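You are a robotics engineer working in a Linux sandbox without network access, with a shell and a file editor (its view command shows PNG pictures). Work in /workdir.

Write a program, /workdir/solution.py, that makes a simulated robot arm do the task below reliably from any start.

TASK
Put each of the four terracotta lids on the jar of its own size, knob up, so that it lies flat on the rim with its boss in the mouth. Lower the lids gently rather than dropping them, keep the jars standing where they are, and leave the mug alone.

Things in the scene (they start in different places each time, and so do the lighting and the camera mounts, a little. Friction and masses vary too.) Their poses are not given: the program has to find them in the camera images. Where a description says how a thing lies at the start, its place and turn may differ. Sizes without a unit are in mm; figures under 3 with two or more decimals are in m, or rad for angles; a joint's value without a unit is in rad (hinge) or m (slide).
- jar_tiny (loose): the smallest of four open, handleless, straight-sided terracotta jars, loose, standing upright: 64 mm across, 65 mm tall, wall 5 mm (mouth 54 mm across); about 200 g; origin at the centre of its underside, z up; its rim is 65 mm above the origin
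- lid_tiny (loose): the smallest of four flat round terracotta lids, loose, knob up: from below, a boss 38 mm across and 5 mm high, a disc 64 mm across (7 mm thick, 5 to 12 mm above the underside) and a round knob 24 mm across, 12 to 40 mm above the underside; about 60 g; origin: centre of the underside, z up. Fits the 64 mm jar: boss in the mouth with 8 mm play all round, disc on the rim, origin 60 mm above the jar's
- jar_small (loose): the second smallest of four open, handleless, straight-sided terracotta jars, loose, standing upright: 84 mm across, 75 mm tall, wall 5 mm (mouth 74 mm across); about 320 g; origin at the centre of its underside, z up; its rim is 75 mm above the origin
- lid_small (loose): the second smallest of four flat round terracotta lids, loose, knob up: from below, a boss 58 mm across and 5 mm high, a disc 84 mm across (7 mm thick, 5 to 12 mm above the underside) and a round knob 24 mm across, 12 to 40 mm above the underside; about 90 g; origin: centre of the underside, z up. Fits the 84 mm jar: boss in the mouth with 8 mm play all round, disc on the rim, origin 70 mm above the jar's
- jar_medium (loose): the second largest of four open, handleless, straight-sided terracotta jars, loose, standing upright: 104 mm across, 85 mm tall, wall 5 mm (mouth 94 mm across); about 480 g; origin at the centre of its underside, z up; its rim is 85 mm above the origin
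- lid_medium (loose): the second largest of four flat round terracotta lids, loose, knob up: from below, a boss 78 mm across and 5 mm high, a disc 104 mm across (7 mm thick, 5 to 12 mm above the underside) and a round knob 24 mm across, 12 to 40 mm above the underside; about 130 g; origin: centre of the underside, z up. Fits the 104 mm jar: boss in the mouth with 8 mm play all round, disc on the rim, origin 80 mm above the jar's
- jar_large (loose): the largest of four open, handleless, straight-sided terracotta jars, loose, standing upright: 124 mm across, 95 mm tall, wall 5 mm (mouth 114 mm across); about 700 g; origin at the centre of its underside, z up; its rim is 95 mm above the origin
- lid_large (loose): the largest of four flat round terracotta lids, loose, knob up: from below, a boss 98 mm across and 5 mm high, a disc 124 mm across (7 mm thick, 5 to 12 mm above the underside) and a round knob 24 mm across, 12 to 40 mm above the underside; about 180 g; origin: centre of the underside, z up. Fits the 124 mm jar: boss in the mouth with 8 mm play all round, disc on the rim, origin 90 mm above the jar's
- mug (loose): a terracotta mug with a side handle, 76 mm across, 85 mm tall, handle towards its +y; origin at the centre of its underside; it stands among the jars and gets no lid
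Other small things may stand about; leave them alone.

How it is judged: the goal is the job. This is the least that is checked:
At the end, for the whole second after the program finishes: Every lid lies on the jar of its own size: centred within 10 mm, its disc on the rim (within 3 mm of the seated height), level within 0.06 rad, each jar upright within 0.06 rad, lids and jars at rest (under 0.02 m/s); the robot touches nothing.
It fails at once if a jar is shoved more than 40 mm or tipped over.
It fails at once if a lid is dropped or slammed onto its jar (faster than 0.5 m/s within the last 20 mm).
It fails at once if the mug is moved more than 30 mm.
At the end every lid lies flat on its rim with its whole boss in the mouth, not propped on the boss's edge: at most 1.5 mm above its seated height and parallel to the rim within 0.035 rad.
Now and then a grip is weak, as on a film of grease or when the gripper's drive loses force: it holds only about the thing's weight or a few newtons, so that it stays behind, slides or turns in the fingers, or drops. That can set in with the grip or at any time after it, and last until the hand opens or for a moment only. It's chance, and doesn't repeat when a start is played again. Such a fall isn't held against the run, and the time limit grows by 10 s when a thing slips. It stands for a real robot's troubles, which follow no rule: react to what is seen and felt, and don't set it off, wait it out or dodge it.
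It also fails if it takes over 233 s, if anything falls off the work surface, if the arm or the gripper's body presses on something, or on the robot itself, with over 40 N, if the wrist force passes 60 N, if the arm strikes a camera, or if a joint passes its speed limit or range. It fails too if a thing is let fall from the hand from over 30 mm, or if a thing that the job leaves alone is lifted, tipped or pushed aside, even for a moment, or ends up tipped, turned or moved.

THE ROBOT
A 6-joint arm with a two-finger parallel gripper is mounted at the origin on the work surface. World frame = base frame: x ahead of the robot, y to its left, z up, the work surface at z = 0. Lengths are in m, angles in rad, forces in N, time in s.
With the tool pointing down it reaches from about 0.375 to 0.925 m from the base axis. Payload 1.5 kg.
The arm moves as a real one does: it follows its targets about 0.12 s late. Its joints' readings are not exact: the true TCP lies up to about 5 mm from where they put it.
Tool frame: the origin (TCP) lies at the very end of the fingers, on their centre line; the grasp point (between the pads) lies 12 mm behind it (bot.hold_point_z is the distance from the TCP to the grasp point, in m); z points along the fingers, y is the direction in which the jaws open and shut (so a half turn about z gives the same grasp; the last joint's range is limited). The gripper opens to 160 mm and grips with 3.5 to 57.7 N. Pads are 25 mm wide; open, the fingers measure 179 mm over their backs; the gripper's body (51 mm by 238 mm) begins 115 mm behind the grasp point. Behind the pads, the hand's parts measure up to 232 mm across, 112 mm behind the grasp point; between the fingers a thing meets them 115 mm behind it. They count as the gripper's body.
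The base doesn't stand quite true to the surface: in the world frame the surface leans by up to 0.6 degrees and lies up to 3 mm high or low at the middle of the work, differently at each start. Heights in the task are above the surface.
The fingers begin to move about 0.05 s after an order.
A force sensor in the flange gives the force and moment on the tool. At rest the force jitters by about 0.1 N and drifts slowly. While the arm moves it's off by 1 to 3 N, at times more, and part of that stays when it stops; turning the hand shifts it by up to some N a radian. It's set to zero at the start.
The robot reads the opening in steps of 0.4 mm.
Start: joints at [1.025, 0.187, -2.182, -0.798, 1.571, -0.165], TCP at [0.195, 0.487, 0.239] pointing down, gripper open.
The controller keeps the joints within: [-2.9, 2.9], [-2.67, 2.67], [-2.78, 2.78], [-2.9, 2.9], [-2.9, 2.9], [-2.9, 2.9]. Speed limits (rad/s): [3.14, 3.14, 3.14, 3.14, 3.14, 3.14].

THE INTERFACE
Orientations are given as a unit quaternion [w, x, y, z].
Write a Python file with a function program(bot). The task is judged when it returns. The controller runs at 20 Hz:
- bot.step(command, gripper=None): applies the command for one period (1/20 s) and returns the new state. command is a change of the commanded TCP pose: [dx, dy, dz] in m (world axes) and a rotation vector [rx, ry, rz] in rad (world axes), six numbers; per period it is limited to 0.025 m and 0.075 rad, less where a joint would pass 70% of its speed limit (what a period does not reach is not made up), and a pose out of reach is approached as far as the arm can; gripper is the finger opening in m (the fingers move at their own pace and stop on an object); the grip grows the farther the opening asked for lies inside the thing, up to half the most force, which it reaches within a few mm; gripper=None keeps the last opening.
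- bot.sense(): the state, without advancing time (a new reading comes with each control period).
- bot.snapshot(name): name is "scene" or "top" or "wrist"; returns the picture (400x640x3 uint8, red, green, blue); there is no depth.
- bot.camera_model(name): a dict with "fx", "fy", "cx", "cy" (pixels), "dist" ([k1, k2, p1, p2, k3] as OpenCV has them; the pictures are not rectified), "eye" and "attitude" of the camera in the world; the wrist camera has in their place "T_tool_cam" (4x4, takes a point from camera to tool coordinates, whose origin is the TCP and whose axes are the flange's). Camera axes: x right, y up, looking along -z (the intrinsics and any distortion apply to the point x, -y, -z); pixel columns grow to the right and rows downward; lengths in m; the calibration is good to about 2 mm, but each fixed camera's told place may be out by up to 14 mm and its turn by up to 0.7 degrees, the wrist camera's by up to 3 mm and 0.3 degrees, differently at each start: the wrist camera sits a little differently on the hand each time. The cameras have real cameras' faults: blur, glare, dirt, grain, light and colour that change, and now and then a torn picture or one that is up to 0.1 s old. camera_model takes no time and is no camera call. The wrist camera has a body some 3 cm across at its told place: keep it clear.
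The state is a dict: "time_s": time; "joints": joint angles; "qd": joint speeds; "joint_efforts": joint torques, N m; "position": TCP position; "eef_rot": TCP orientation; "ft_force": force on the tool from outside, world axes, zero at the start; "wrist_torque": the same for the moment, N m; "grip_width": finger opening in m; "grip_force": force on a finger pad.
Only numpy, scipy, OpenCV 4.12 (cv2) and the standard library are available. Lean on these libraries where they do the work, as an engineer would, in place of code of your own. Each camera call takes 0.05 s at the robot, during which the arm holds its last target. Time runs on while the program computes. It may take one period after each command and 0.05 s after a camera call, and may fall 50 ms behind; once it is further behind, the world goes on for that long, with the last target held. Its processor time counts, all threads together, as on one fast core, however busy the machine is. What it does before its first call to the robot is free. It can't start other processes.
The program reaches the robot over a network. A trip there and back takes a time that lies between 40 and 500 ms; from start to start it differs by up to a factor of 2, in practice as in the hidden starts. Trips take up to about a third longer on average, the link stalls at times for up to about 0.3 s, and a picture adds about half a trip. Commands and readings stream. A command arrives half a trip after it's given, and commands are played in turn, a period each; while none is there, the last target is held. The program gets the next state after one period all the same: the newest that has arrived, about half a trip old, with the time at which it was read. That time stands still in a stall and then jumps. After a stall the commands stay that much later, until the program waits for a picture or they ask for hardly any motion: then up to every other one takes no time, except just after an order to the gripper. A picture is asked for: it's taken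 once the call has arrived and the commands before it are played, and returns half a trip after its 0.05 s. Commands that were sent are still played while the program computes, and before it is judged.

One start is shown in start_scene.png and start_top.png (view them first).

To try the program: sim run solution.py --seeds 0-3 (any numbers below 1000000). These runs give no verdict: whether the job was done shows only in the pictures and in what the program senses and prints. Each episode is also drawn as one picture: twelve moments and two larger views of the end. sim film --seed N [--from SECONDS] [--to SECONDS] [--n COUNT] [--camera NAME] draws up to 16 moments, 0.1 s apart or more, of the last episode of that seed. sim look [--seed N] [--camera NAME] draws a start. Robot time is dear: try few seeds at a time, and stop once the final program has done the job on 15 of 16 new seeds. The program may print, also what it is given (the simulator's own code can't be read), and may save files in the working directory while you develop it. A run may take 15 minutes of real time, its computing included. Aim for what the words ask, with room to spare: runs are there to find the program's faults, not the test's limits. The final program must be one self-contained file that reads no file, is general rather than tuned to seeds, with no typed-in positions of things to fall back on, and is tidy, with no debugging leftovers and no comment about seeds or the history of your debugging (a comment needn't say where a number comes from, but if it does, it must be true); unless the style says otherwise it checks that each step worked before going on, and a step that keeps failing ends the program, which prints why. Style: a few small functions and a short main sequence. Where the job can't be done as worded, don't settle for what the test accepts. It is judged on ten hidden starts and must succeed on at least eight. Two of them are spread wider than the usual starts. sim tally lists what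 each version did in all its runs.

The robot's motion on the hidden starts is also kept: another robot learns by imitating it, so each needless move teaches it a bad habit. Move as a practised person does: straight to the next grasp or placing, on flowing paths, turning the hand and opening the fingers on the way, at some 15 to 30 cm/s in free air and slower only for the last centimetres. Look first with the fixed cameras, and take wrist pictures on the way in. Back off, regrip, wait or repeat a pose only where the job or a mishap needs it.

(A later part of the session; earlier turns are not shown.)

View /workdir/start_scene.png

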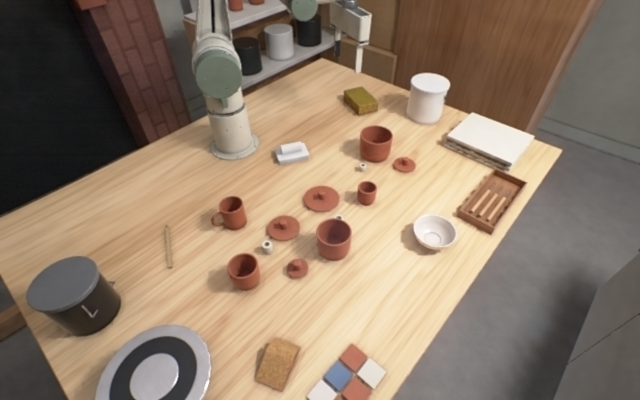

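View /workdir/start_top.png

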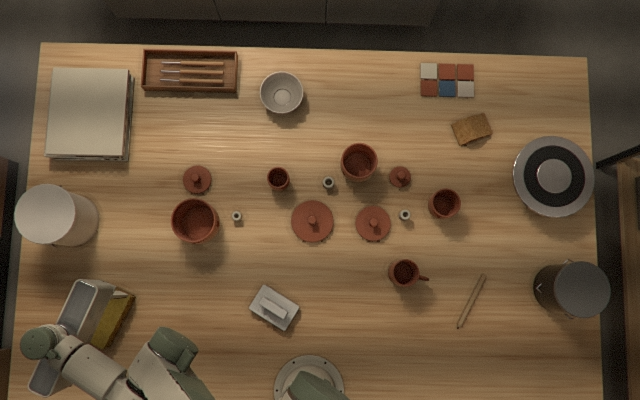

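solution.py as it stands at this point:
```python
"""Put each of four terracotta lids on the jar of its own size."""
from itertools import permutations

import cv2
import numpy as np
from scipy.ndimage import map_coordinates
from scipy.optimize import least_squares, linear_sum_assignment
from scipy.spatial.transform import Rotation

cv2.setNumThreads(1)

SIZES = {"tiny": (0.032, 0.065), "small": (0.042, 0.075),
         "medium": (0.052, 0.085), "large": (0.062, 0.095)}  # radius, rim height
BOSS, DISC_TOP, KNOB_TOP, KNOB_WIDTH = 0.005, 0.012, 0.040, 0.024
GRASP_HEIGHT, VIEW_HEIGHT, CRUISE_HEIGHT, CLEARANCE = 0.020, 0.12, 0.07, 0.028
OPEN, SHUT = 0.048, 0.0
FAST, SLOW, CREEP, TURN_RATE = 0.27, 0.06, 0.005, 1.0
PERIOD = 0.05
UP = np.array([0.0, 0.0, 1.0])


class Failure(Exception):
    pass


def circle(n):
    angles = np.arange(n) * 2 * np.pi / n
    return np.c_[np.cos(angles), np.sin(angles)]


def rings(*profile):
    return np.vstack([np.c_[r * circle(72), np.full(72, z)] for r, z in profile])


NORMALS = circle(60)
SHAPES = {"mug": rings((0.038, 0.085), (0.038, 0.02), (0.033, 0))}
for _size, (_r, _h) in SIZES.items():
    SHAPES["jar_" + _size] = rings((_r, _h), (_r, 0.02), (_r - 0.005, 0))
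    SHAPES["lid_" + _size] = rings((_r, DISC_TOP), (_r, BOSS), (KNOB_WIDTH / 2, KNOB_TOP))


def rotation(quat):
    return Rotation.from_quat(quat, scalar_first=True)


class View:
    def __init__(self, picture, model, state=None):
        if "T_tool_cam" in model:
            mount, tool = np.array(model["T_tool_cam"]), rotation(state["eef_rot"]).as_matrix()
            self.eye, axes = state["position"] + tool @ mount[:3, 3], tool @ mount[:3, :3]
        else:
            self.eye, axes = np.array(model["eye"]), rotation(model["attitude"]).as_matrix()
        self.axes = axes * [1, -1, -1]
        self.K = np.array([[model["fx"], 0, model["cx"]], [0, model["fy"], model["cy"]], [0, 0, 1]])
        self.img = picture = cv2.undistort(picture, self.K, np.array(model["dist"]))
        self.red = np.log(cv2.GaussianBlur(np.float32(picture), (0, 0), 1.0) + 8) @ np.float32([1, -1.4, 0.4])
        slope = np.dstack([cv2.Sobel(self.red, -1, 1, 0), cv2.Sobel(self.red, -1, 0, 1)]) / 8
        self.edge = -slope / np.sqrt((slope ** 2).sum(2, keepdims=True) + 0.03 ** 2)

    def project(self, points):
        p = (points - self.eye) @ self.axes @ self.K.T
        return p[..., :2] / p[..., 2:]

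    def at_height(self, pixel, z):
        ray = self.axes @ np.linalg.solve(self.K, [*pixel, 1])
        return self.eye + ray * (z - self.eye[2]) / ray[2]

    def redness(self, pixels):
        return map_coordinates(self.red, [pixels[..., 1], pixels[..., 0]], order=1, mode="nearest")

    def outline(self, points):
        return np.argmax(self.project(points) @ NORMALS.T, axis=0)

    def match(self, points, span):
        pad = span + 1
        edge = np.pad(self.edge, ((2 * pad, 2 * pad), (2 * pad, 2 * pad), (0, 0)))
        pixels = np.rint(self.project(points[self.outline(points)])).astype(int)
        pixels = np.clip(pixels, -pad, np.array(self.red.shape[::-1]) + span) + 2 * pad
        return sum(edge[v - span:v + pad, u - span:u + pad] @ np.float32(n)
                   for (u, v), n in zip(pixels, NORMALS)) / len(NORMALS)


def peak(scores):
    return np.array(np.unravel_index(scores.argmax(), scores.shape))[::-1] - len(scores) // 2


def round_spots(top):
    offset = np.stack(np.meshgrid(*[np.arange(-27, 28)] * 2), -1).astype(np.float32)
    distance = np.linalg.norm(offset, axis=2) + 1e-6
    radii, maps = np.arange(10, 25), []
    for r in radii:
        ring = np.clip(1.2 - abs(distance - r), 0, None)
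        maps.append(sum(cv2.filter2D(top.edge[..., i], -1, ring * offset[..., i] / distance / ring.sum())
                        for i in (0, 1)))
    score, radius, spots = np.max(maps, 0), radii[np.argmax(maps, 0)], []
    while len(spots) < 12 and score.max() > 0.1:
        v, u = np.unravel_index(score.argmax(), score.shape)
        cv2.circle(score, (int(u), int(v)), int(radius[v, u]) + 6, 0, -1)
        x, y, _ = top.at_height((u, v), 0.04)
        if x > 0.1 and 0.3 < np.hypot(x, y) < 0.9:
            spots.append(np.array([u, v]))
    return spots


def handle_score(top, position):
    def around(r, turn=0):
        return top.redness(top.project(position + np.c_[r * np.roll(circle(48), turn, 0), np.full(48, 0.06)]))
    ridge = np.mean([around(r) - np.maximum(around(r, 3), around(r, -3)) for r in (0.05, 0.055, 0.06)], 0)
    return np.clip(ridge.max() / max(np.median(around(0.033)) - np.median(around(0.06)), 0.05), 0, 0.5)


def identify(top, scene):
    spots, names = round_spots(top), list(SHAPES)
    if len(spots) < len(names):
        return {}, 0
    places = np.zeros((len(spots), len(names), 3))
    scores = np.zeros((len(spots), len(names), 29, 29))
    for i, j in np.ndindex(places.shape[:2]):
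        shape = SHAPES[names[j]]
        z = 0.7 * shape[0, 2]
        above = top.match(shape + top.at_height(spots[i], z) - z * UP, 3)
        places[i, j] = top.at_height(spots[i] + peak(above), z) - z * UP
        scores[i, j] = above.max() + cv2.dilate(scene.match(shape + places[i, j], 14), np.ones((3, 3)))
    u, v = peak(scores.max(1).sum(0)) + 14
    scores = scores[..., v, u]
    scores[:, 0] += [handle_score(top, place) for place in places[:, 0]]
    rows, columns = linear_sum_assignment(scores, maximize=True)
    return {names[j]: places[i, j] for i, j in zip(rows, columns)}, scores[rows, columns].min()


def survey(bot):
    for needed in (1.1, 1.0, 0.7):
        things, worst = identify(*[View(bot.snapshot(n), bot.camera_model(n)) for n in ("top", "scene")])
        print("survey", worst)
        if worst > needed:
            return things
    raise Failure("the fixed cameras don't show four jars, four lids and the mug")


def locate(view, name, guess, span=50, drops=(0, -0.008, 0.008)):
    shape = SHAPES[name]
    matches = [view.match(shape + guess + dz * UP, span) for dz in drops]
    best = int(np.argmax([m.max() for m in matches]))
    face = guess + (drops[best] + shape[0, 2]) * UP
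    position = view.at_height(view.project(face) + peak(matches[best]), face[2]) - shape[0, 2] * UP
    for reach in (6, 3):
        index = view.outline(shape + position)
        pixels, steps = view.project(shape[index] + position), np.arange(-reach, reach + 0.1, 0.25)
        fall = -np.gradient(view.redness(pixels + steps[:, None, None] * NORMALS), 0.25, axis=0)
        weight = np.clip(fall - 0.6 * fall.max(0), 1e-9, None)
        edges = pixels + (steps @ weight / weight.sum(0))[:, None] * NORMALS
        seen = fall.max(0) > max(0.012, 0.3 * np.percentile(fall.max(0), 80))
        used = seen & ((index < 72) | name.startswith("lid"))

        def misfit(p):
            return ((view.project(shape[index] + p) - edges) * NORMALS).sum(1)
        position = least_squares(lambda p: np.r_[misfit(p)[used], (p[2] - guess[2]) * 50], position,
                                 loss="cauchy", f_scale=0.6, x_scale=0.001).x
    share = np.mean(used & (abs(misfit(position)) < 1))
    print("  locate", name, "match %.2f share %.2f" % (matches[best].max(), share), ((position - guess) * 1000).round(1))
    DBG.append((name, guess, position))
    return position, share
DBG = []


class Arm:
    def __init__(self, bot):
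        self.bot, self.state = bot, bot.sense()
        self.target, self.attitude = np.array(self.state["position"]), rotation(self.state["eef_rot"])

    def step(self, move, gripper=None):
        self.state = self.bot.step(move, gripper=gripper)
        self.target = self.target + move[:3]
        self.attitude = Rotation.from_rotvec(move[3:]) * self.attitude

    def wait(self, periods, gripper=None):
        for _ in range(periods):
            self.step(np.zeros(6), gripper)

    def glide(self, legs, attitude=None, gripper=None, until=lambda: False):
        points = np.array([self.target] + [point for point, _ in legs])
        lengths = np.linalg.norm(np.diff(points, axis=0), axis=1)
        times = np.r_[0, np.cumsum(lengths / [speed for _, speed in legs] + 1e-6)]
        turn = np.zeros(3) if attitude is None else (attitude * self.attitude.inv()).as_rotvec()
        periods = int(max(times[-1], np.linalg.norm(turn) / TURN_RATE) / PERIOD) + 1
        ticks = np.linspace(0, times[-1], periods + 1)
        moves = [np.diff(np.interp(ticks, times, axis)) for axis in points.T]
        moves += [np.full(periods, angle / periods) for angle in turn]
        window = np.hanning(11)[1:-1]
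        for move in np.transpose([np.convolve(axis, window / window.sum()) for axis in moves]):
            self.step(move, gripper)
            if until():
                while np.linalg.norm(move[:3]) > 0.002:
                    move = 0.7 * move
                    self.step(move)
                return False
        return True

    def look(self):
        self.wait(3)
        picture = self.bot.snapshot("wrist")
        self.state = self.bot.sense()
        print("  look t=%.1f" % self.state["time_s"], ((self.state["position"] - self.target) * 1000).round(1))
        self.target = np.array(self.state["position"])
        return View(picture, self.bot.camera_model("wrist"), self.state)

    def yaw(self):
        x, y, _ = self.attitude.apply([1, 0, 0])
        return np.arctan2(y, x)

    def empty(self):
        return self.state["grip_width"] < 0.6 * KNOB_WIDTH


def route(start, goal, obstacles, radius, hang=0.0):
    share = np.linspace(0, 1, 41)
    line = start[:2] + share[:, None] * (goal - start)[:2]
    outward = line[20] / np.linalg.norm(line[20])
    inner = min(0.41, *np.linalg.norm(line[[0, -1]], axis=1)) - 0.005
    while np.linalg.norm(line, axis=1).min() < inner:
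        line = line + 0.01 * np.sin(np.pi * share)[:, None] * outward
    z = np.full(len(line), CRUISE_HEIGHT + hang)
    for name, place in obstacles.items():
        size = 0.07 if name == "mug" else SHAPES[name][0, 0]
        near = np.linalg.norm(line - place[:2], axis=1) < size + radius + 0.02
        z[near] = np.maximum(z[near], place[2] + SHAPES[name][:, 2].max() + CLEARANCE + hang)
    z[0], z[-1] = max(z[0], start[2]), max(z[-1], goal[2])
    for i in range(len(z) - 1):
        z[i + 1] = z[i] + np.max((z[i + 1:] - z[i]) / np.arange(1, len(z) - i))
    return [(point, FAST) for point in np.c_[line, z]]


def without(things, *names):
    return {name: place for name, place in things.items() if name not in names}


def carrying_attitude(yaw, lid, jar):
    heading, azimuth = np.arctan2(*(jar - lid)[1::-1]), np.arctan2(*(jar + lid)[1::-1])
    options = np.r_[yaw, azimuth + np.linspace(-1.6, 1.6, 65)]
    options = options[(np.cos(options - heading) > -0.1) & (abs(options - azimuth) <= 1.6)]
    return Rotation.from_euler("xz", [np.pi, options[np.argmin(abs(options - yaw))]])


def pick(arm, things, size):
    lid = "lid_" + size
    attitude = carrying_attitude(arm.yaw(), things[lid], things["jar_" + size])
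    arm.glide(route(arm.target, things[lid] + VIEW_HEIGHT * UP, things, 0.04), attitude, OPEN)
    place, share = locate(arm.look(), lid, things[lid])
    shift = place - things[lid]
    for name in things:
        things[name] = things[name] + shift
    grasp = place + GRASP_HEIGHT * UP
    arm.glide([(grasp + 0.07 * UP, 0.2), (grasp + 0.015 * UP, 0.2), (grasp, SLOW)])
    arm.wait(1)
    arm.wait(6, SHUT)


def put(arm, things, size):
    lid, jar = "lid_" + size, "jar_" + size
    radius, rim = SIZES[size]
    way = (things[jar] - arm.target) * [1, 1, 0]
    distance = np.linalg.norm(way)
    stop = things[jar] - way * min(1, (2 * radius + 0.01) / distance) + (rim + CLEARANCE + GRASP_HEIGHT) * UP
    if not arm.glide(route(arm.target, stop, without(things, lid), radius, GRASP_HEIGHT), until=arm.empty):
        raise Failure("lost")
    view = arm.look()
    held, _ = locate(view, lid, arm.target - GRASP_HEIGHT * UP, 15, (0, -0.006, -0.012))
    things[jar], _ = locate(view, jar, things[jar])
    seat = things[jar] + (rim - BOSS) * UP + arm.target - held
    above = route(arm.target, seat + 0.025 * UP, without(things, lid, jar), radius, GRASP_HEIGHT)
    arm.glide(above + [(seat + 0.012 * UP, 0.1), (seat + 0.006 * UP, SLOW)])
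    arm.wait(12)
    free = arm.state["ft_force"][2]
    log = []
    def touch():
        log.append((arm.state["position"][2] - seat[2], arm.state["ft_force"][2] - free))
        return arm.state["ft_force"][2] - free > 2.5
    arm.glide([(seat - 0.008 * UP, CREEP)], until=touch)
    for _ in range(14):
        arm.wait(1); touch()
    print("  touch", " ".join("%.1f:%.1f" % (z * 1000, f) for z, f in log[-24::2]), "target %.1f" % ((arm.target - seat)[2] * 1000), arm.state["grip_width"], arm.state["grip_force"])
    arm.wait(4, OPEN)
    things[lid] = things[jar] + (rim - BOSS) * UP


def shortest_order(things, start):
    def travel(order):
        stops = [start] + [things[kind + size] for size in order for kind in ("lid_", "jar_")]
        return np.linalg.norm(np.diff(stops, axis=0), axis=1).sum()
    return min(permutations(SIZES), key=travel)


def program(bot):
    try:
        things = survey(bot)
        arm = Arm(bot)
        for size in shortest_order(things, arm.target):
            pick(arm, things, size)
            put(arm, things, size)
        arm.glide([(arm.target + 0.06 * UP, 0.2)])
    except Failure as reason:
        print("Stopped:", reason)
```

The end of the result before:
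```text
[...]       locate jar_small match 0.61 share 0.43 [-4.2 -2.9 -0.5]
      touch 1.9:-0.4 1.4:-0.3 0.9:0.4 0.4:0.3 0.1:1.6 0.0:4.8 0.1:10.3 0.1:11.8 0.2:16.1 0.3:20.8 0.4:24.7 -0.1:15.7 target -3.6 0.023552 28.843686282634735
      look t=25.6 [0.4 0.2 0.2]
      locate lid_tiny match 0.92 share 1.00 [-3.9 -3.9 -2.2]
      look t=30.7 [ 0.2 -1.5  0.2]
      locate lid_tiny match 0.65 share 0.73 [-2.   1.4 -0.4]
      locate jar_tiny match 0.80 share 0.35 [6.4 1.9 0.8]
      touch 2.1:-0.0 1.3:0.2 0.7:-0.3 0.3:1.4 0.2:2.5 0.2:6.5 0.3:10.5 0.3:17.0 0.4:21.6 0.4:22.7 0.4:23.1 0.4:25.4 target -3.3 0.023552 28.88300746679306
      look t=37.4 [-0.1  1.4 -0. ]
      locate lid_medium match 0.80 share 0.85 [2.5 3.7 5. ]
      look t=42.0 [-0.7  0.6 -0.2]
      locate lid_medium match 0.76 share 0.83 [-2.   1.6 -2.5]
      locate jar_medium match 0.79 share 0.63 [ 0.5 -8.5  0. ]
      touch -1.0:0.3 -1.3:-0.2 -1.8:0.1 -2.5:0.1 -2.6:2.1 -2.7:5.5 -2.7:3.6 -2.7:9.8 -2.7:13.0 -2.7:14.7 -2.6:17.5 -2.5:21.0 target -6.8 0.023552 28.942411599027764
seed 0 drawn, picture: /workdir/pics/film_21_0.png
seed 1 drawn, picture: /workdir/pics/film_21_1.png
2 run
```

```bash
cd /workdir; cat > show.py <<'E'
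import sys,pickle,numpy as np,cv2
from solution import *
log,pics,dbg=pickle.load(open('data/run%s.pkl'%sys.argv[1],'rb'))
W=[p for p in pics if p[0]=='wrist']; I=[]
for p in W:
    v=View(p[1],p[2],p[3]); im=cv2.undistort(p[1],v.K,np.array(p[2]['dist']))[...,::-1].copy()
    for d in dbg:
        if len(d)>3 and np.allclose(d[3],v.eye):
            P=SHAPES[d[0]]+d[2]
            for u in v.project(P[v.outline(P)]): cv2.circle(im,tuple(int(round(x)) for x in u),1,(255,0,0),-1)
    cv2.putText(im,'%.1f'%p[3]['time_s'],(5,20),0,.6,(0,0,255),2)
    I.append(im)
if len(sys.argv)>2: I=[I[int(k)] for k in sys.argv[2:]]
if len(I)%2: I.append(I[0]*0)
cv2.imwrite('m.png',np.vstack([np.hstack(I[i:i+2]) for i in range(0,len(I),2)]))
E
sed -i 's/DBG.append((name, guess, position))/DBG.append((name, guess, position, view.eye))/' solution.py
python3 show.py 0; cp m.png m2.png; python3 show.py 1
```

View /workdir/m2.png

View /workdir/m.png

View /workdir/pics/film_21_1.png

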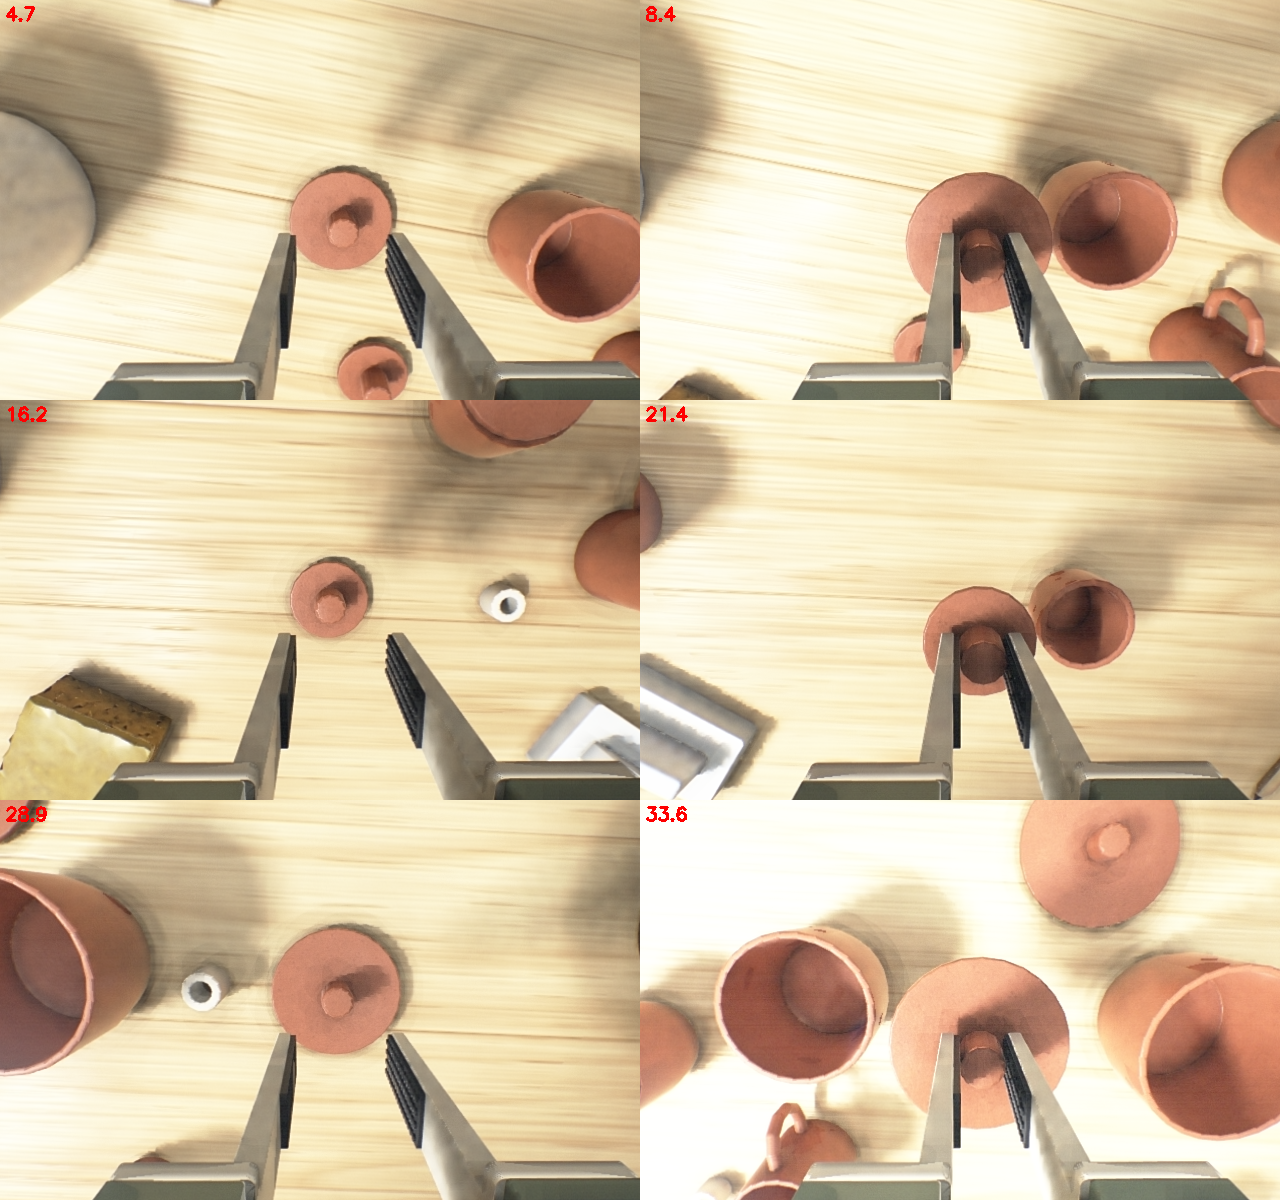

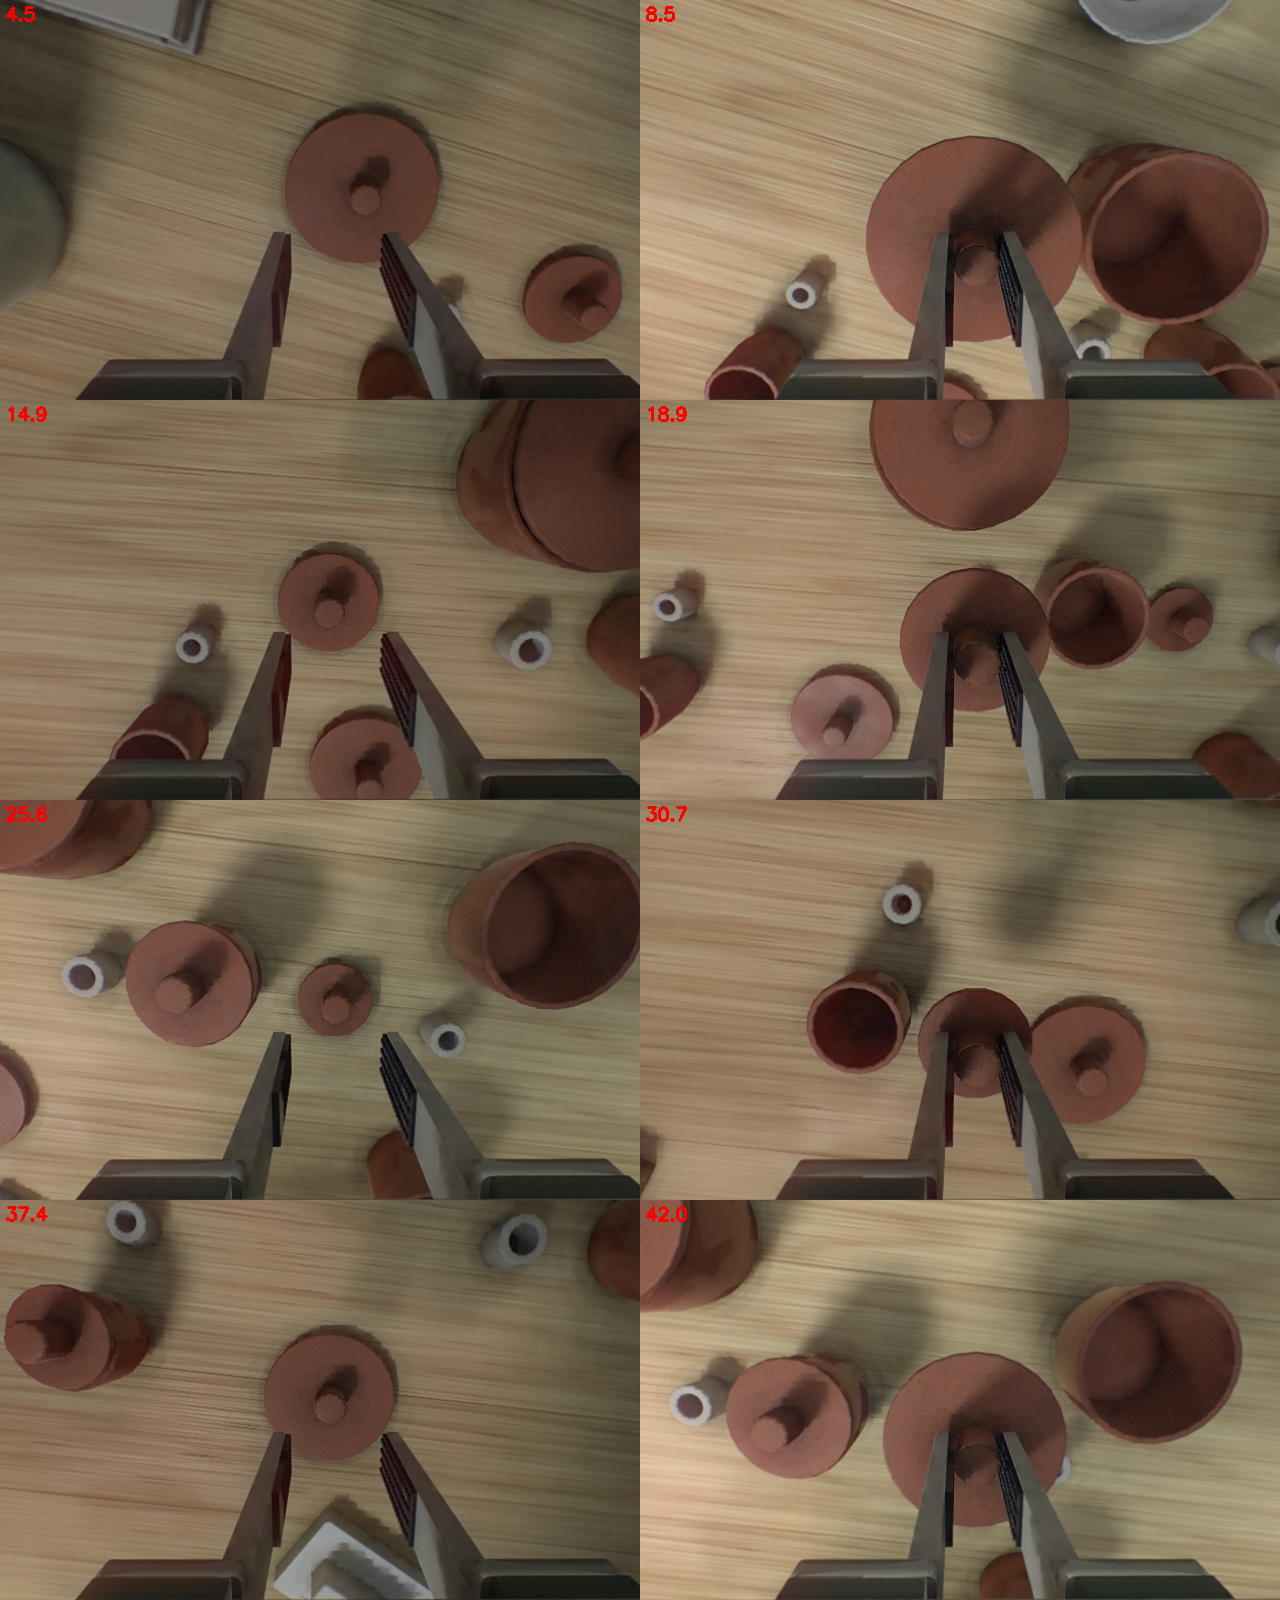

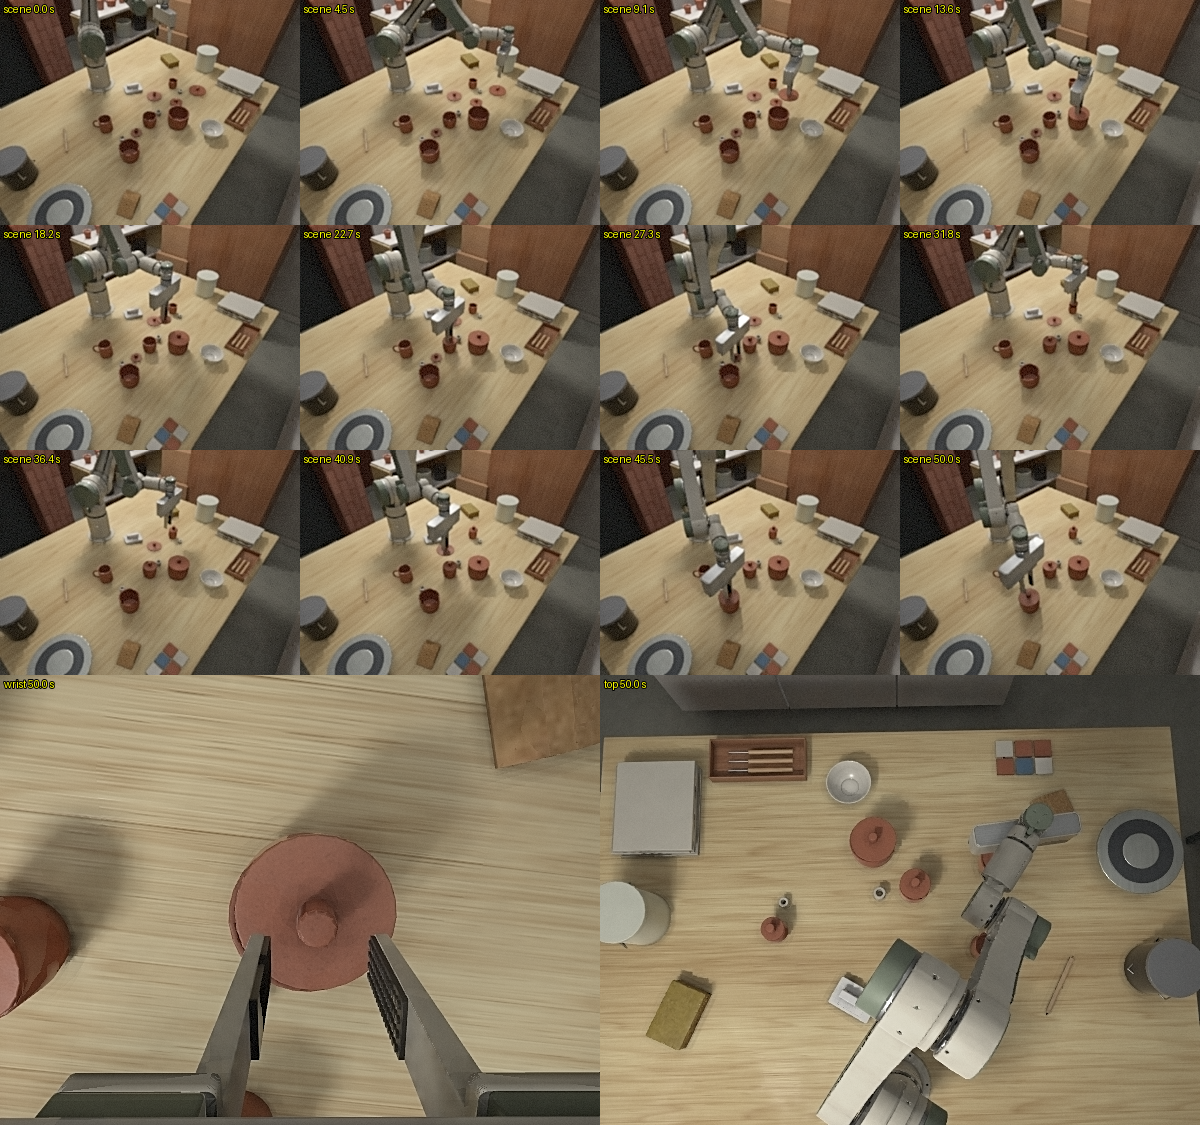

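```bash
cd /workdir; cat > fit2.py <<'E'
from solution import *
from scipy.optimize import minimize
def colour(view,sig=0.8):
    im=cv2.GaussianBlur(np.float32(view.img),(0,0),sig)
    view.gx,view.gy=cv2.Sobel(im,-1,1,0)/8,cv2.Sobel(im,-1,0,1)/8
def contrast(view,px,n):
    m=np.float32(px).reshape(-1,px.shape[-2],2)
    g=cv2.remap(view.gx,m,None,cv2.INTER_CUBIC)*n[:,:1]+cv2.remap(view.gy,m,None,cv2.INTER_CUBIC)*n[:,1:]
    return np.linalg.norm(g,axis=-1)
def locate2(view,name,guess,span=50,dzs=np.arange(-0.016,0.017,0.002)):
    colour(view)
    shape=SHAPES[name]; r,h=shape[0,0],shape[0,2]
    m=view.match(shape+guess,span)
    face=guess+h*UP
    centre=view.project(face)+peak(m)
    pos=view.at_height(centre,face[2])-h*UP
    if name.startswith('jar'):
        pts=np.vstack([rings((rr,h))[view.outline(rings((rr,h))+pos)] for rr in (r,r-0.005)]); n=np.vstack([NORMALS]*2)
    else:
        d=shape[:144]; pts=d[view.outline(d+pos)]; n=NORMALS
    o=np.stack(np.meshgrid(*[np.arange(-7,8)]*2),-1).reshape(-1,2)
    C=np.array([view.at_height(centre,face[2]+dz)-h*UP for dz in dzs])
    px=view.project(C[:,None]+pts)[:,None]+o[None,:,None]
    S=np.sqrt(contrast(view,px,n)).mean(1).reshape(len(C),-1)
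    k,j=np.unravel_index(S.argmax(),S.shape)
    pos=view.at_height(centre+o[j],face[2]+dzs[k])-h*UP
    for reach in (2,1.5):
        px=view.project(pts+pos); st=np.arange(-reach,reach+.1,.25)
        c=contrast(view,px+st[:,None,None]*n,n)
        e=px+st[c.argmax(0)][:,None]*n
        ok=(abs(st[c.argmax(0)])<reach)&(c.max(0)>2)
        mis=lambda p:((view.project(pts+p)-e)*n).sum(1)
        pos=least_squares(lambda p:mis(p)[ok],pos,loss='cauchy',f_scale=.5,x_scale=.001).x
    return pos,np.mean(ok&(abs(mis(pos))<.8)),mis(pos),ok,pts
if __name__=='__main__':
  import sys,pickle,time
  np.set_printoptions(precision=1,suppress=True,linewidth=200)
  for seed in sys.argv[1:]:
    log,pics,dbg=pickle.load(open('data/run%s.pkl'%seed,'rb'))
    W=[p for p in pics if p[0]=='wrist']; dbg=list(dbg)
    for a in range(0,len(W)-1,2):
        v=View(*W[a][1:4]); name,g,old=dbg.pop(0)[:3]
        t=time.time(); L,s1,*_=locate2(v,name,g); t=time.time()-t
        gz=min((l[2] for l in log[W[a][4]:W[a+1][4]]),key=lambda s:s['position'][2])['position']
        v=View(*W[a+1][1:4]); tcp=W[a+1][3]['position']
        _,g,oh=dbg.pop(0)[:3]; H,s2,*_=locate2(v,name,g,15)
        jn,g,oj=dbg.pop(0)[:3]; J,s3,mis,ok,_=locate2(v,jn,g)
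        seg=log[W[a+1][4]:W[a+2][4] if a+2<len(W) else None]
        cz=min(l[2]['position'][2] for l in seg)
        hh=SHAPES[jn][0,2]-BOSS
        print(seed,name,'z %.1f'%(L[2]*1e3),'hand',(H-tcp-(L-gz))*1e3,'old',(oh-tcp-(old-gz))*1e3,'jar z %.1f'%(J[2]*1e3),'contact err %.1f old %.1f'%((cz-(J[2]+hh+tcp[2]-H[2]))*1e3,(cz-(oj[2]+hh+tcp[2]-oh[2]))*1e3),'dxy',((J-H)-(oj-oh))[:2]*1e3,'share %.2f %.2f %.2f'%(s1,s2,s3),'out/in %.2f %.2f'%(np.median(mis[:60][ok[:60]]),np.median(mis[60:][ok[60:]])),'%.2fs'%t)
E
python3 fit2.py 0 1; python3 - <<'E'
import pickle,cv2,numpy as np
a=pickle.load(open('/workdir/data/run0.pkl','rb'))[1]; b=pickle.load(open('/workdir/data/run1.pkl','rb'))[1]
I=[a[7][1][110:310,60:460],b[9][1][70:270,230:630]]
cv2.imwrite('/workdir/m.png',cv2.resize(np.vstack(I)[...,::-1],None,fx=3.5,fy=3.5,interpolation=cv2.INTER_CUBIC))
E
```

View /workdir/m.png

```text
0 lid_small z -0.8 hand [1.5 0.2 4.5] old [-2.  -0.9 -3.3] jar z 4.2 contact err -5.9 old -6.2 dxy [-0.5  0.2] share 0.77 0.88 0.74 out/in 0.21 -0.39 0.04s
0 lid_tiny z 15.0 hand [ -5.3   1.4 -12.9] old [-1.4 -0.9 -2.7] jar z 1.4 contact err -6.9 old -4.7 dxy [0.3 1.8] share 0.43 0.83 0.75 out/in 0.30 -0.45 0.03s
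0 lid_medium z 1.3 hand [-2.3 -2.9 -1.9] old [-3.5 -2.  -3.8] jar z 5.9 contact err -7.8 old 17.7 dxy [  7.1 -11.5] share 0.68 0.63 0.65 out/in 0.61 -0.27 0.03s
1 lid_large z -0.7 hand [-0.8  2.1 -0.1] old [-2.7  1.5 -3.3] jar z -0.5 contact err -4.9 old -1.3 dxy [-0.3  3.3] share 0.75 0.80 0.73 out/in 0.32 -0.21 0.03s
1 lid_small z -6.1 hand [1.7 2.3 4.3] old [-1.3  2.5 -0.9] jar z 1.5 contact err -6.4 old -3.5 dxy [-0.5  1.3] share 0.67 0.82 0.62 out/in 0.75 -0.26 0.03s
1 lid_tiny z -0.6 hand [-1.8  0.3 -1.7] old [-1.7  0.3  0.2] jar z 1.0 contact err -5.1 old -2.4 dxy [-2.6  1. ] share 0.73 0.80 0.64 out/in 0.23 -0.50 0.03s
1 lid_medium z -2.8 hand [1.  0.7 1.9] old [-1.6  1.  -2.3] jar z 3.5 contact err -9.3 old -7.2 dxy [-0.3  1.9] share 0.68 0.88 0.76 out/in 0.48 -0.60 0.03s
```

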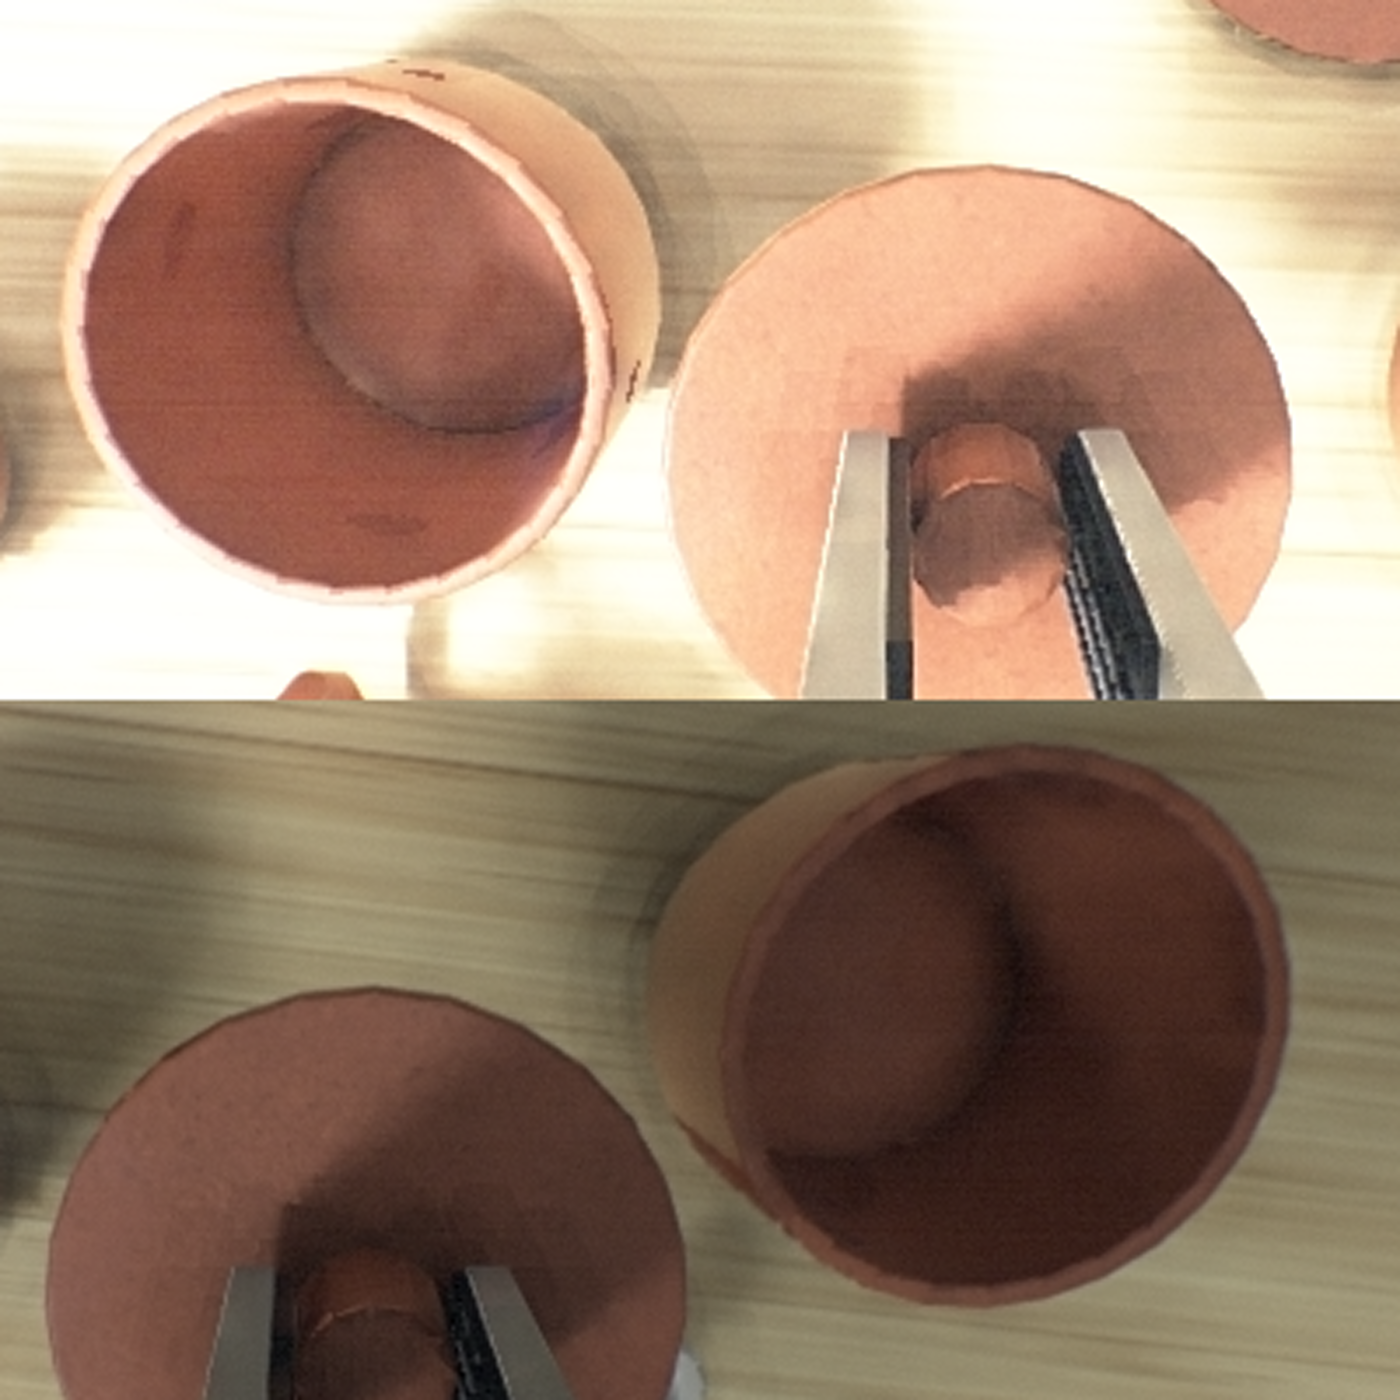

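```bash
cd /workdir; sed -i "s/cz=min(l\[2\]\['position'\]\[2\] for l in seg)/cz=max(seg,key=lambda l:l[2]['ft_force'][2])[2]['position'][2]; H=oh/" fit2.py; python3 fit2.py 0 1 | cut -d' ' -f1,2,10-; python3 - <<'E'
import pickle,numpy as np
np.set_printoptions(precision=1,suppress=True,linewidth=200)
log,pics,dbg=pickle.load(open('/workdir/data/run1.pkl','rb'))
a,b=pics[2][4],pics[4][4]
c=np.cumsum([l[0][:3] for l in log],0)+pics[1][3]['position']
for i in range(a-8,b,2):
    s=log[i][2]; print(i,round(s['time_s'],2),log[i][1],c[i]*1e3,s['position']*1e3,s['ft_force'],s['grip_width'],round(s['grip_force'],1))
E
```

```text
0 lid_small  3.1] old [-2.  -0.9 -3.3] jar z 4.2 contact err -2.5 old -1.4 dxy [0.  0.4] share 0.77 0.88 0.74 out/in 0.21 -0.39 0.04s
0 lid_tiny 1.3 -15.2] old [-1.4 -0.9 -2.7] jar z 1.4 contact err -4.9 old -0.4 dxy [1.2 1.9] share 0.43 0.83 0.75 out/in 0.30 -0.45 0.03s
0 lid_medium old [-3.5 -2.  -3.8] jar z 5.9 contact err -5.0 old 21.1 dxy [  7.6 -11.4] share 0.68 0.63 0.65 out/in 0.61 -0.27 0.04s
1 lid_large old [-2.7  1.5 -3.3] jar z -0.5 contact err -1.8 old 2.8 dxy [0.1 3.5] share 0.75 0.80 0.73 out/in 0.32 -0.21 0.03s
1 lid_small old [-1.3  2.5 -0.9] jar z 1.5 contact err -4.4 old 0.5 dxy [0.2 1.4] share 0.67 0.82 0.62 out/in 0.75 -0.26 0.03s
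1 lid_tiny old [-1.7  0.3  0.2] jar z 1.0 contact err -4.8 old 0.4 dxy [-1.6  1.1] share 0.73 0.80 0.64 out/in 0.23 -0.50 0.03s
1 lid_medium [-1.6  1.  -2.3] jar z 3.5 contact err -6.0 old -2.5 dxy [0.2 2. ] share 0.68 0.88 0.76 out/in 0.48 -0.60 0.03s
33 3.48 0.048 [565.2 421.4 122.8] [416.8 448.1 168.4] [-1.8 -0.5 -0.6] 0.04784 0.0
35 3.58 0.048 [573.1 420.  120.4] [442.2 443.7 160.3] [-3.4 -1.  -1.6] 0.04784 0.0
37 3.68 0.048 [574.4 419.8 120. ] [467.9 439.5 152.7] [-3.2 -0.6 -1.1] 0.04784 0.0
39 3.73 None [574.4 419.8 120. ] [480.5 437.2 148.6] [-2.7 -0.3 -0.3] 0.04784 0.0
41 4.56 None [574.5 419.7 119.9] [575.2 420.8 121. ] [-3.7 -0.4 -0.3] 0.04784 0.0
43 4.66 None [575.6 418.1 117.6] [575.3 421.  121.2] [-3.8 -0.9 -0.5] 0.04784 0.0
45 4.78 None [579.2 413.  110.4] [575.2 421.1 121.2] [-3.9 -0.4 -0.1] 0.04784 0.0
47 4.88 None [584.3 405.8  97.5] [575.3 421.1 121.2] [-3.7 -0.5 -0. ] 0.04784 0.0
49 4.92 None [588.  400.7  80.9] [575.3 421.1 121.2] [-3.5 -0.7 -0.4] 0.04784 0.0
51 5.02 None [589.2 399.   62.7] [575.3 421.1 121.3] [-3.8 -0.7 -0.2] 0.04784 0.0
53 5.22 None [589.3 398.9  46.1] [575.6 421.3 121.2] [-3.9 -0.2  0.3] 0.04784 0.0
55 5.32 None [589.3 398.9  34.2] [577.6 420.5 119.5] [-4.6  0.2  1.6] 0.04784 0.0
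57 5.4 None [589.3 398.9  26.9] [581.5 416.4 113.8] [-4.2 -0.3  1.5] 0.04784 0.0
59 5.5 None [589.3 398.9  22.9] [586.  408.   99.3] [-3.5 -1.3  1. ] 0.04784 0.0
61 5.56 None [589.3 398.9  21.1] [588.  403.7  88.8] [-2.1 -1.2  1.1] 0.04784 0.0
63 5.66 None [589.3 398.9  20.8] [590.  399.9  70.4] [-3.  -0.8  0.6] 0.04784 0.0
65 5.75 0.0 [589.3 398.9  20.8] [590.  398.9  53.7] [-3.   0.8 -0.4] 0.04784 0.0
67 5.85 0.0 [589.3 398.9  20.8] [588.5 398.2  37.9] [-3.9 -0.7 -0.8] 0.04784 0.0
69 6.0 0.0 [589.3 398.9  20.8] [589.7 398.8  26.9] [-4.5 -1.3  0.3] 0.04784 0.0
71 6.1 None [589.3 398.9  21. ] [590.8 399.4  24.4] [-3.7 -0.2  0.5] 0.04784 0.0
73 6.21 None [589.3 398.9  25. ] [590.9 399.5  23.3] [-3.9 -0.6  0.5] 0.04784 0.0
75 6.31 None [589.3 398.9  38.1] [591.  400.1  23.1] [-3.8 -0.6  0.5] 0.04784 0.0
77 6.42 None [589.5 397.8  59.5] [590.7 400.2  22.7] [-3.9 -0.6  0.3] 0.041216 0.0
79 6.52 None [590.9 391.   80. ] [590.8 399.8  22.6] [-3.4 -1.5  0.5] 0.023552 30.3
81 6.54 None [594.3 374.9  93.3] [590.7 400.1  22.6] [-4.3 -0.6  1.2] 0.023184 28.8
83 6.61 None [599.2 352.  101.1] [590.7 400.1  22.6] [-3.5 -1.3  1.3] 0.023184 28.8
85 6.71 None [604.4 327.1 107.4] [590.7 400.2  22.6] [-4.2 -1.4  2.3] 0.023184 28.8
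87 6.76 None [609.7 302.3 113.7] [590.7 400.2  22.6] [-2.6 -0.6  0.6] 0.023184 28.8
89 6.86 None [615.  277.4 120. ] [588.3 399.4  24.2] [-3.2  0.  -4.3] 0.023184 28.8
91 7.1 None [620.2 252.5 126.3] [590.3 399.2  70. ] [-4.6  1.5 -1.3] 0.023184 28.8
93 7.2 None [625.5 227.6 132.5] [593.7 389.9  89.9] [-4.7  1.6 -1.1] 0.023184 28.8
95 7.3 None [630.5 204.1 138.2] [597.7 370.7 101. ] [-4.  -0.1 -2.1] 0.023184 28.8
97 7.42 None [634.1 186.8 142. ] [602.7 341.1 107.5] [-4.  -0.6 -2.7] 0.023184 28.8
99 7.52 None [635.8 179.1 143.6] [607.9 315.8 113.4] [-4.2 -0.2 -1.6] 0.023184 28.8
101 7.58 None [636.1 177.7 143.8] [611.2 301.2 117.1] [-4.1 -0.4 -2. ] 0.023184 28.8
103 7.67 None [636.1 177.7 143.8] [616.5 276.3 123.5] [-3.4 -1.3 -2.1] 0.023184 28.8
105 8.56 None [636.1 177.5 143.8] [636.6 180.2 145.3] [-3.8 -0.5 -1.8] 0.023184 28.8
107 8.63 None [636.8 173.6 143.5] [636.6 179.8 145.1] [-4.  -0.1 -1.6] 0.023184 28.8
109 8.73 None [639.2 161.1 142.5] [636.7 179.5 144.9] [-3.5 -0.2 -2.1] 0.023184 28.8
111 8.85 None [643.3 139.8 140.8] [636.7 179.2 144.8] [-3.7 -0.  -1.9] 0.023184 28.8
113 8.95 None [648.  114.9 138.9] [636.7 179.1 144.8] [-3.7 -0.1 -1.8] 0.023184 28.8
115 9.0 None [652.7  89.8 137. ] [636.7 179.1 144.8] [-3.7 -0.2 -1.6] 0.023184 28.8
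117 9.09 None [657.3  65.9 134.7] [636.8 179.  144.8] [-3.9  0.  -1.9] 0.023184 28.8
119 9.19 None [660.7  47.9 130.6] [637.1 177.8 144.8] [-3.4 -0.5 -1.4] 0.023184 28.8
121 9.34 None [662.3  39.4 124.4] [638.  174.9 144.8] [-4.4  1.4 -1.7] 0.023184 28.8
123 9.44 None [662.6  37.6 118.3] [640.6 162.3 144.1] [-4.3  1.7 -0.9] 0.023184 28.8
125 9.54 None [662.7  37.6 114.9] [644.4 140.6 142.1] [-3.7  1.  -1.8] 0.023184 28.8
127 9.66 None [662.7  37.6 114. ] [649.9 111.1 139.7] [-3.8 -0.8 -2. ] 0.023184 28.8
129 9.76 None [662.7  37.6 113.9] [654.   85.7 137.3] [-3.5 -0.7 -1.3] 0.023184 28.8
131 9.86 None [662.7  37.6 113.9] [658.1  62.3 134.5] [-3.2 -1.5 -1.5] 0.023184 28.8
133 9.96 None [662.7  37.6 113.9] [661.9  45.5 130.7] [-3.6 -2.2 -1.5] 0.023184 28.8
135 10.03 None [662.7  37.6 113.9] [662.9  40.3 126.5] [-3.1 -1.7 -1.2] 0.023184 28.8
137 10.12 None [662.7  37.6 113.9] [663.2  39.  119.9] [-3.2 -0.8 -1.3] 0.023184 28.8
139 10.22 None [662.7  37.6 113.9] [663.2  39.4 115.9] [-3.5 -0.5 -2.2] 0.023184 28.8
141 10.36 None [662.7  37.6 113.9] [663.6  39.4 115.1] [-3.6 -0.3 -1.6] 0.023184 28.8
143 10.43 None [662.7  37.6 113.8] [664.   39.2 115.5] [-3.3 -0.5 -0.8] 0.023184 28.8
145 10.52 None [662.7  37.6 113.6] [663.8  39.3 115.3] [-3.4 -0.6 -1.5] 0.023184 28.8
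147 10.62 None [662.7  37.6 113.2] [663.8  39.2 115.3] [-3.1 -0.1 -1.7] 0.023184 28.8
149 10.71 None [662.7  37.6 112.7] [663.7  39.3 115.2] [-3.3 -0.3 -1.9] 0.023184 28.8
151 10.81 None [662.7  37.6 112.2] [663.7  39.1 115.3] [-3.6 -0.6 -1.8] 0.023184 28.8
153 10.92 None [662.7  37.6 111.7] [663.6  39.2 115.2] [-3.2 -0.3 -1.9] 0.023184 28.8
155 11.02 None [662.7  37.6 111.2] [663.6  39.1 115.2] [-3.2 -0.4 -1.6] 0.023184 28.8
157 11.14 None [662.7  37.6 110.7] [663.7  39.2 115.1] [-3.1 -0.3 -1.8] 0.023184 28.8
159 11.24 None [662.7  37.6 110.2] [663.6  39.1 114.5] [-3.7 -0.4 -2. ] 0.023184 28.8
161 11.36 None [662.7  37.6 109.7] [663.5  39.2 113.7] [-3.2 -0.6 -1.5] 0.023184 28.8
163 11.46 None [662.7  37.6 109.2] [663.5  39.2 113.3] [-3.5 -0.5 -1.4] 0.023184 28.8
165 11.53 None [662.7  37.6 108.8] [663.6  39.2 113.1] [-3.4 -0.6 -1.7] 0.023184 28.8
167 11.62 None [662.7  37.6 108.3] [663.6  39.1 112.6] [-3.5 -0.7 -1.9] 0.023184 28.8
169 11.73 None [662.7  37.6 107.8] [663.8  39.1 112.3] [-4.1 -0.5 -0.3] 0.023184 28.8
171 11.83 None [662.7  37.6 107.3] [664.1  39.1 112.2] [-5.1 -0.3  1.7] 0.023184 28.8
173 11.94 None [662.7  37.6 107.3] [664.3  39.1 112.2] [-6.1 -0.4  4.2] 0.023184 28.8
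175 12.04 None [662.7  37.6 107.3] [664.7  39.  112.1] [-7.  -0.3  7.5] 0.023184 28.8
177 12.11 None [662.7  37.6 107.3] [664.9  39.  112.1] [-8.3 -0.3  8.8] 0.023184 28.8
179 12.21 None [662.7  37.6 107.3] [665.3  38.9 112.1] [-9.1  0.3 10.9] 0.023184 28.8
181 12.32 None [662.7  37.6 107.3] [665.7  38.9 112.1] [-11.2   0.1  14.5] 0.023184 28.9
183 12.42 None [662.7  37.6 107.3] [666.1  38.9 112.1] [-11.   -0.4  15.8] 0.023184 28.9
185 12.53 None [662.7  37.6 107.3] [666.2  38.8 112.1] [-12.4   0.1  16.6] 0.023184 28.9
187 12.63 0.048 [662.7  37.6 107.3] [666.2  38.8 112.1] [-12.4   0.2  17.3] 0.023184 28.9
189 12.72 0.048 [662.7  37.6 107.3] [666.2  38.8 112.1] [-12.6   0.3  17.2] 0.023184 28.9
191 12.82 0.048 [662.7  37.6 108.7] [666.2  38.8 112.1] [-12.3   0.4  17.1] 0.023184 28.9
193 12.95 0.048 [662.5  37.7 116.9] [666.2  38.8 112.1] [-12.7   0.5  17.6] 0.023184 28.9
195 13.05 0.048 [660.6  40.4 132.1] [666.2  38.8 112.1] [-12.6   0.2  17.2] 0.023184 28.9
197 13.12 0.048 [653.5  50.  145.6] [665.6  38.9 110.8] [-2.2  0.3  1.7] 0.0276 0.0
199 13.22 0.048 [640.7  67.3 150.9] [663.6  38.9 108.3] [-3.3 -0.4  0.1] 0.043424 0.0
201 13.36 0.048 [625.1  88.4 151.5] [663.4  38.8 108.1] [-3.  -0.6  0.5] 0.04784 0.0
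203 13.46 0.048 [609.1 109.9 151.2] [661.9  38.9 109. ] [-3.9 -0.6 -0.6] 0.04784 0.0
205 13.54 0.048 [593.5 131.  148.5] [662.4  38.9 112.5] [-3.  -0.3 -0.7] 0.04784 0.0
207 13.64 0.048 [578.4 151.4 141.7] [660.4  39.  121.7] [-3.3 -1.2 -2.9] 0.04784 0.0
209 13.71 0.048 [564.6 170.1 132.1] [660.6  41.1 134. ] [-3.4 -1.8 -1. ] 0.04784 0.0
211 13.81 0.048 [554.6 183.6 124.2] [656.8  51.  150.6] [-1.8 -2.7  1.4] 0.04784 0.0
213 13.91 0.048 [550.1 189.7 120.7] [643.3  68.7 155.7] [-2.6 -1.9  0.6] 0.04784 0.0
215 14.05 0.048 [549.4 190.7 120.1] [619.7  99.1 155. ] [-3.5 -1.6  0.9] 0.04784 0.0
217 14.12 None [549.4 190.7 120.1] [609.3 113.6 154.5] [-3.4 -0.8  0. ] 0.04784 0.0
```

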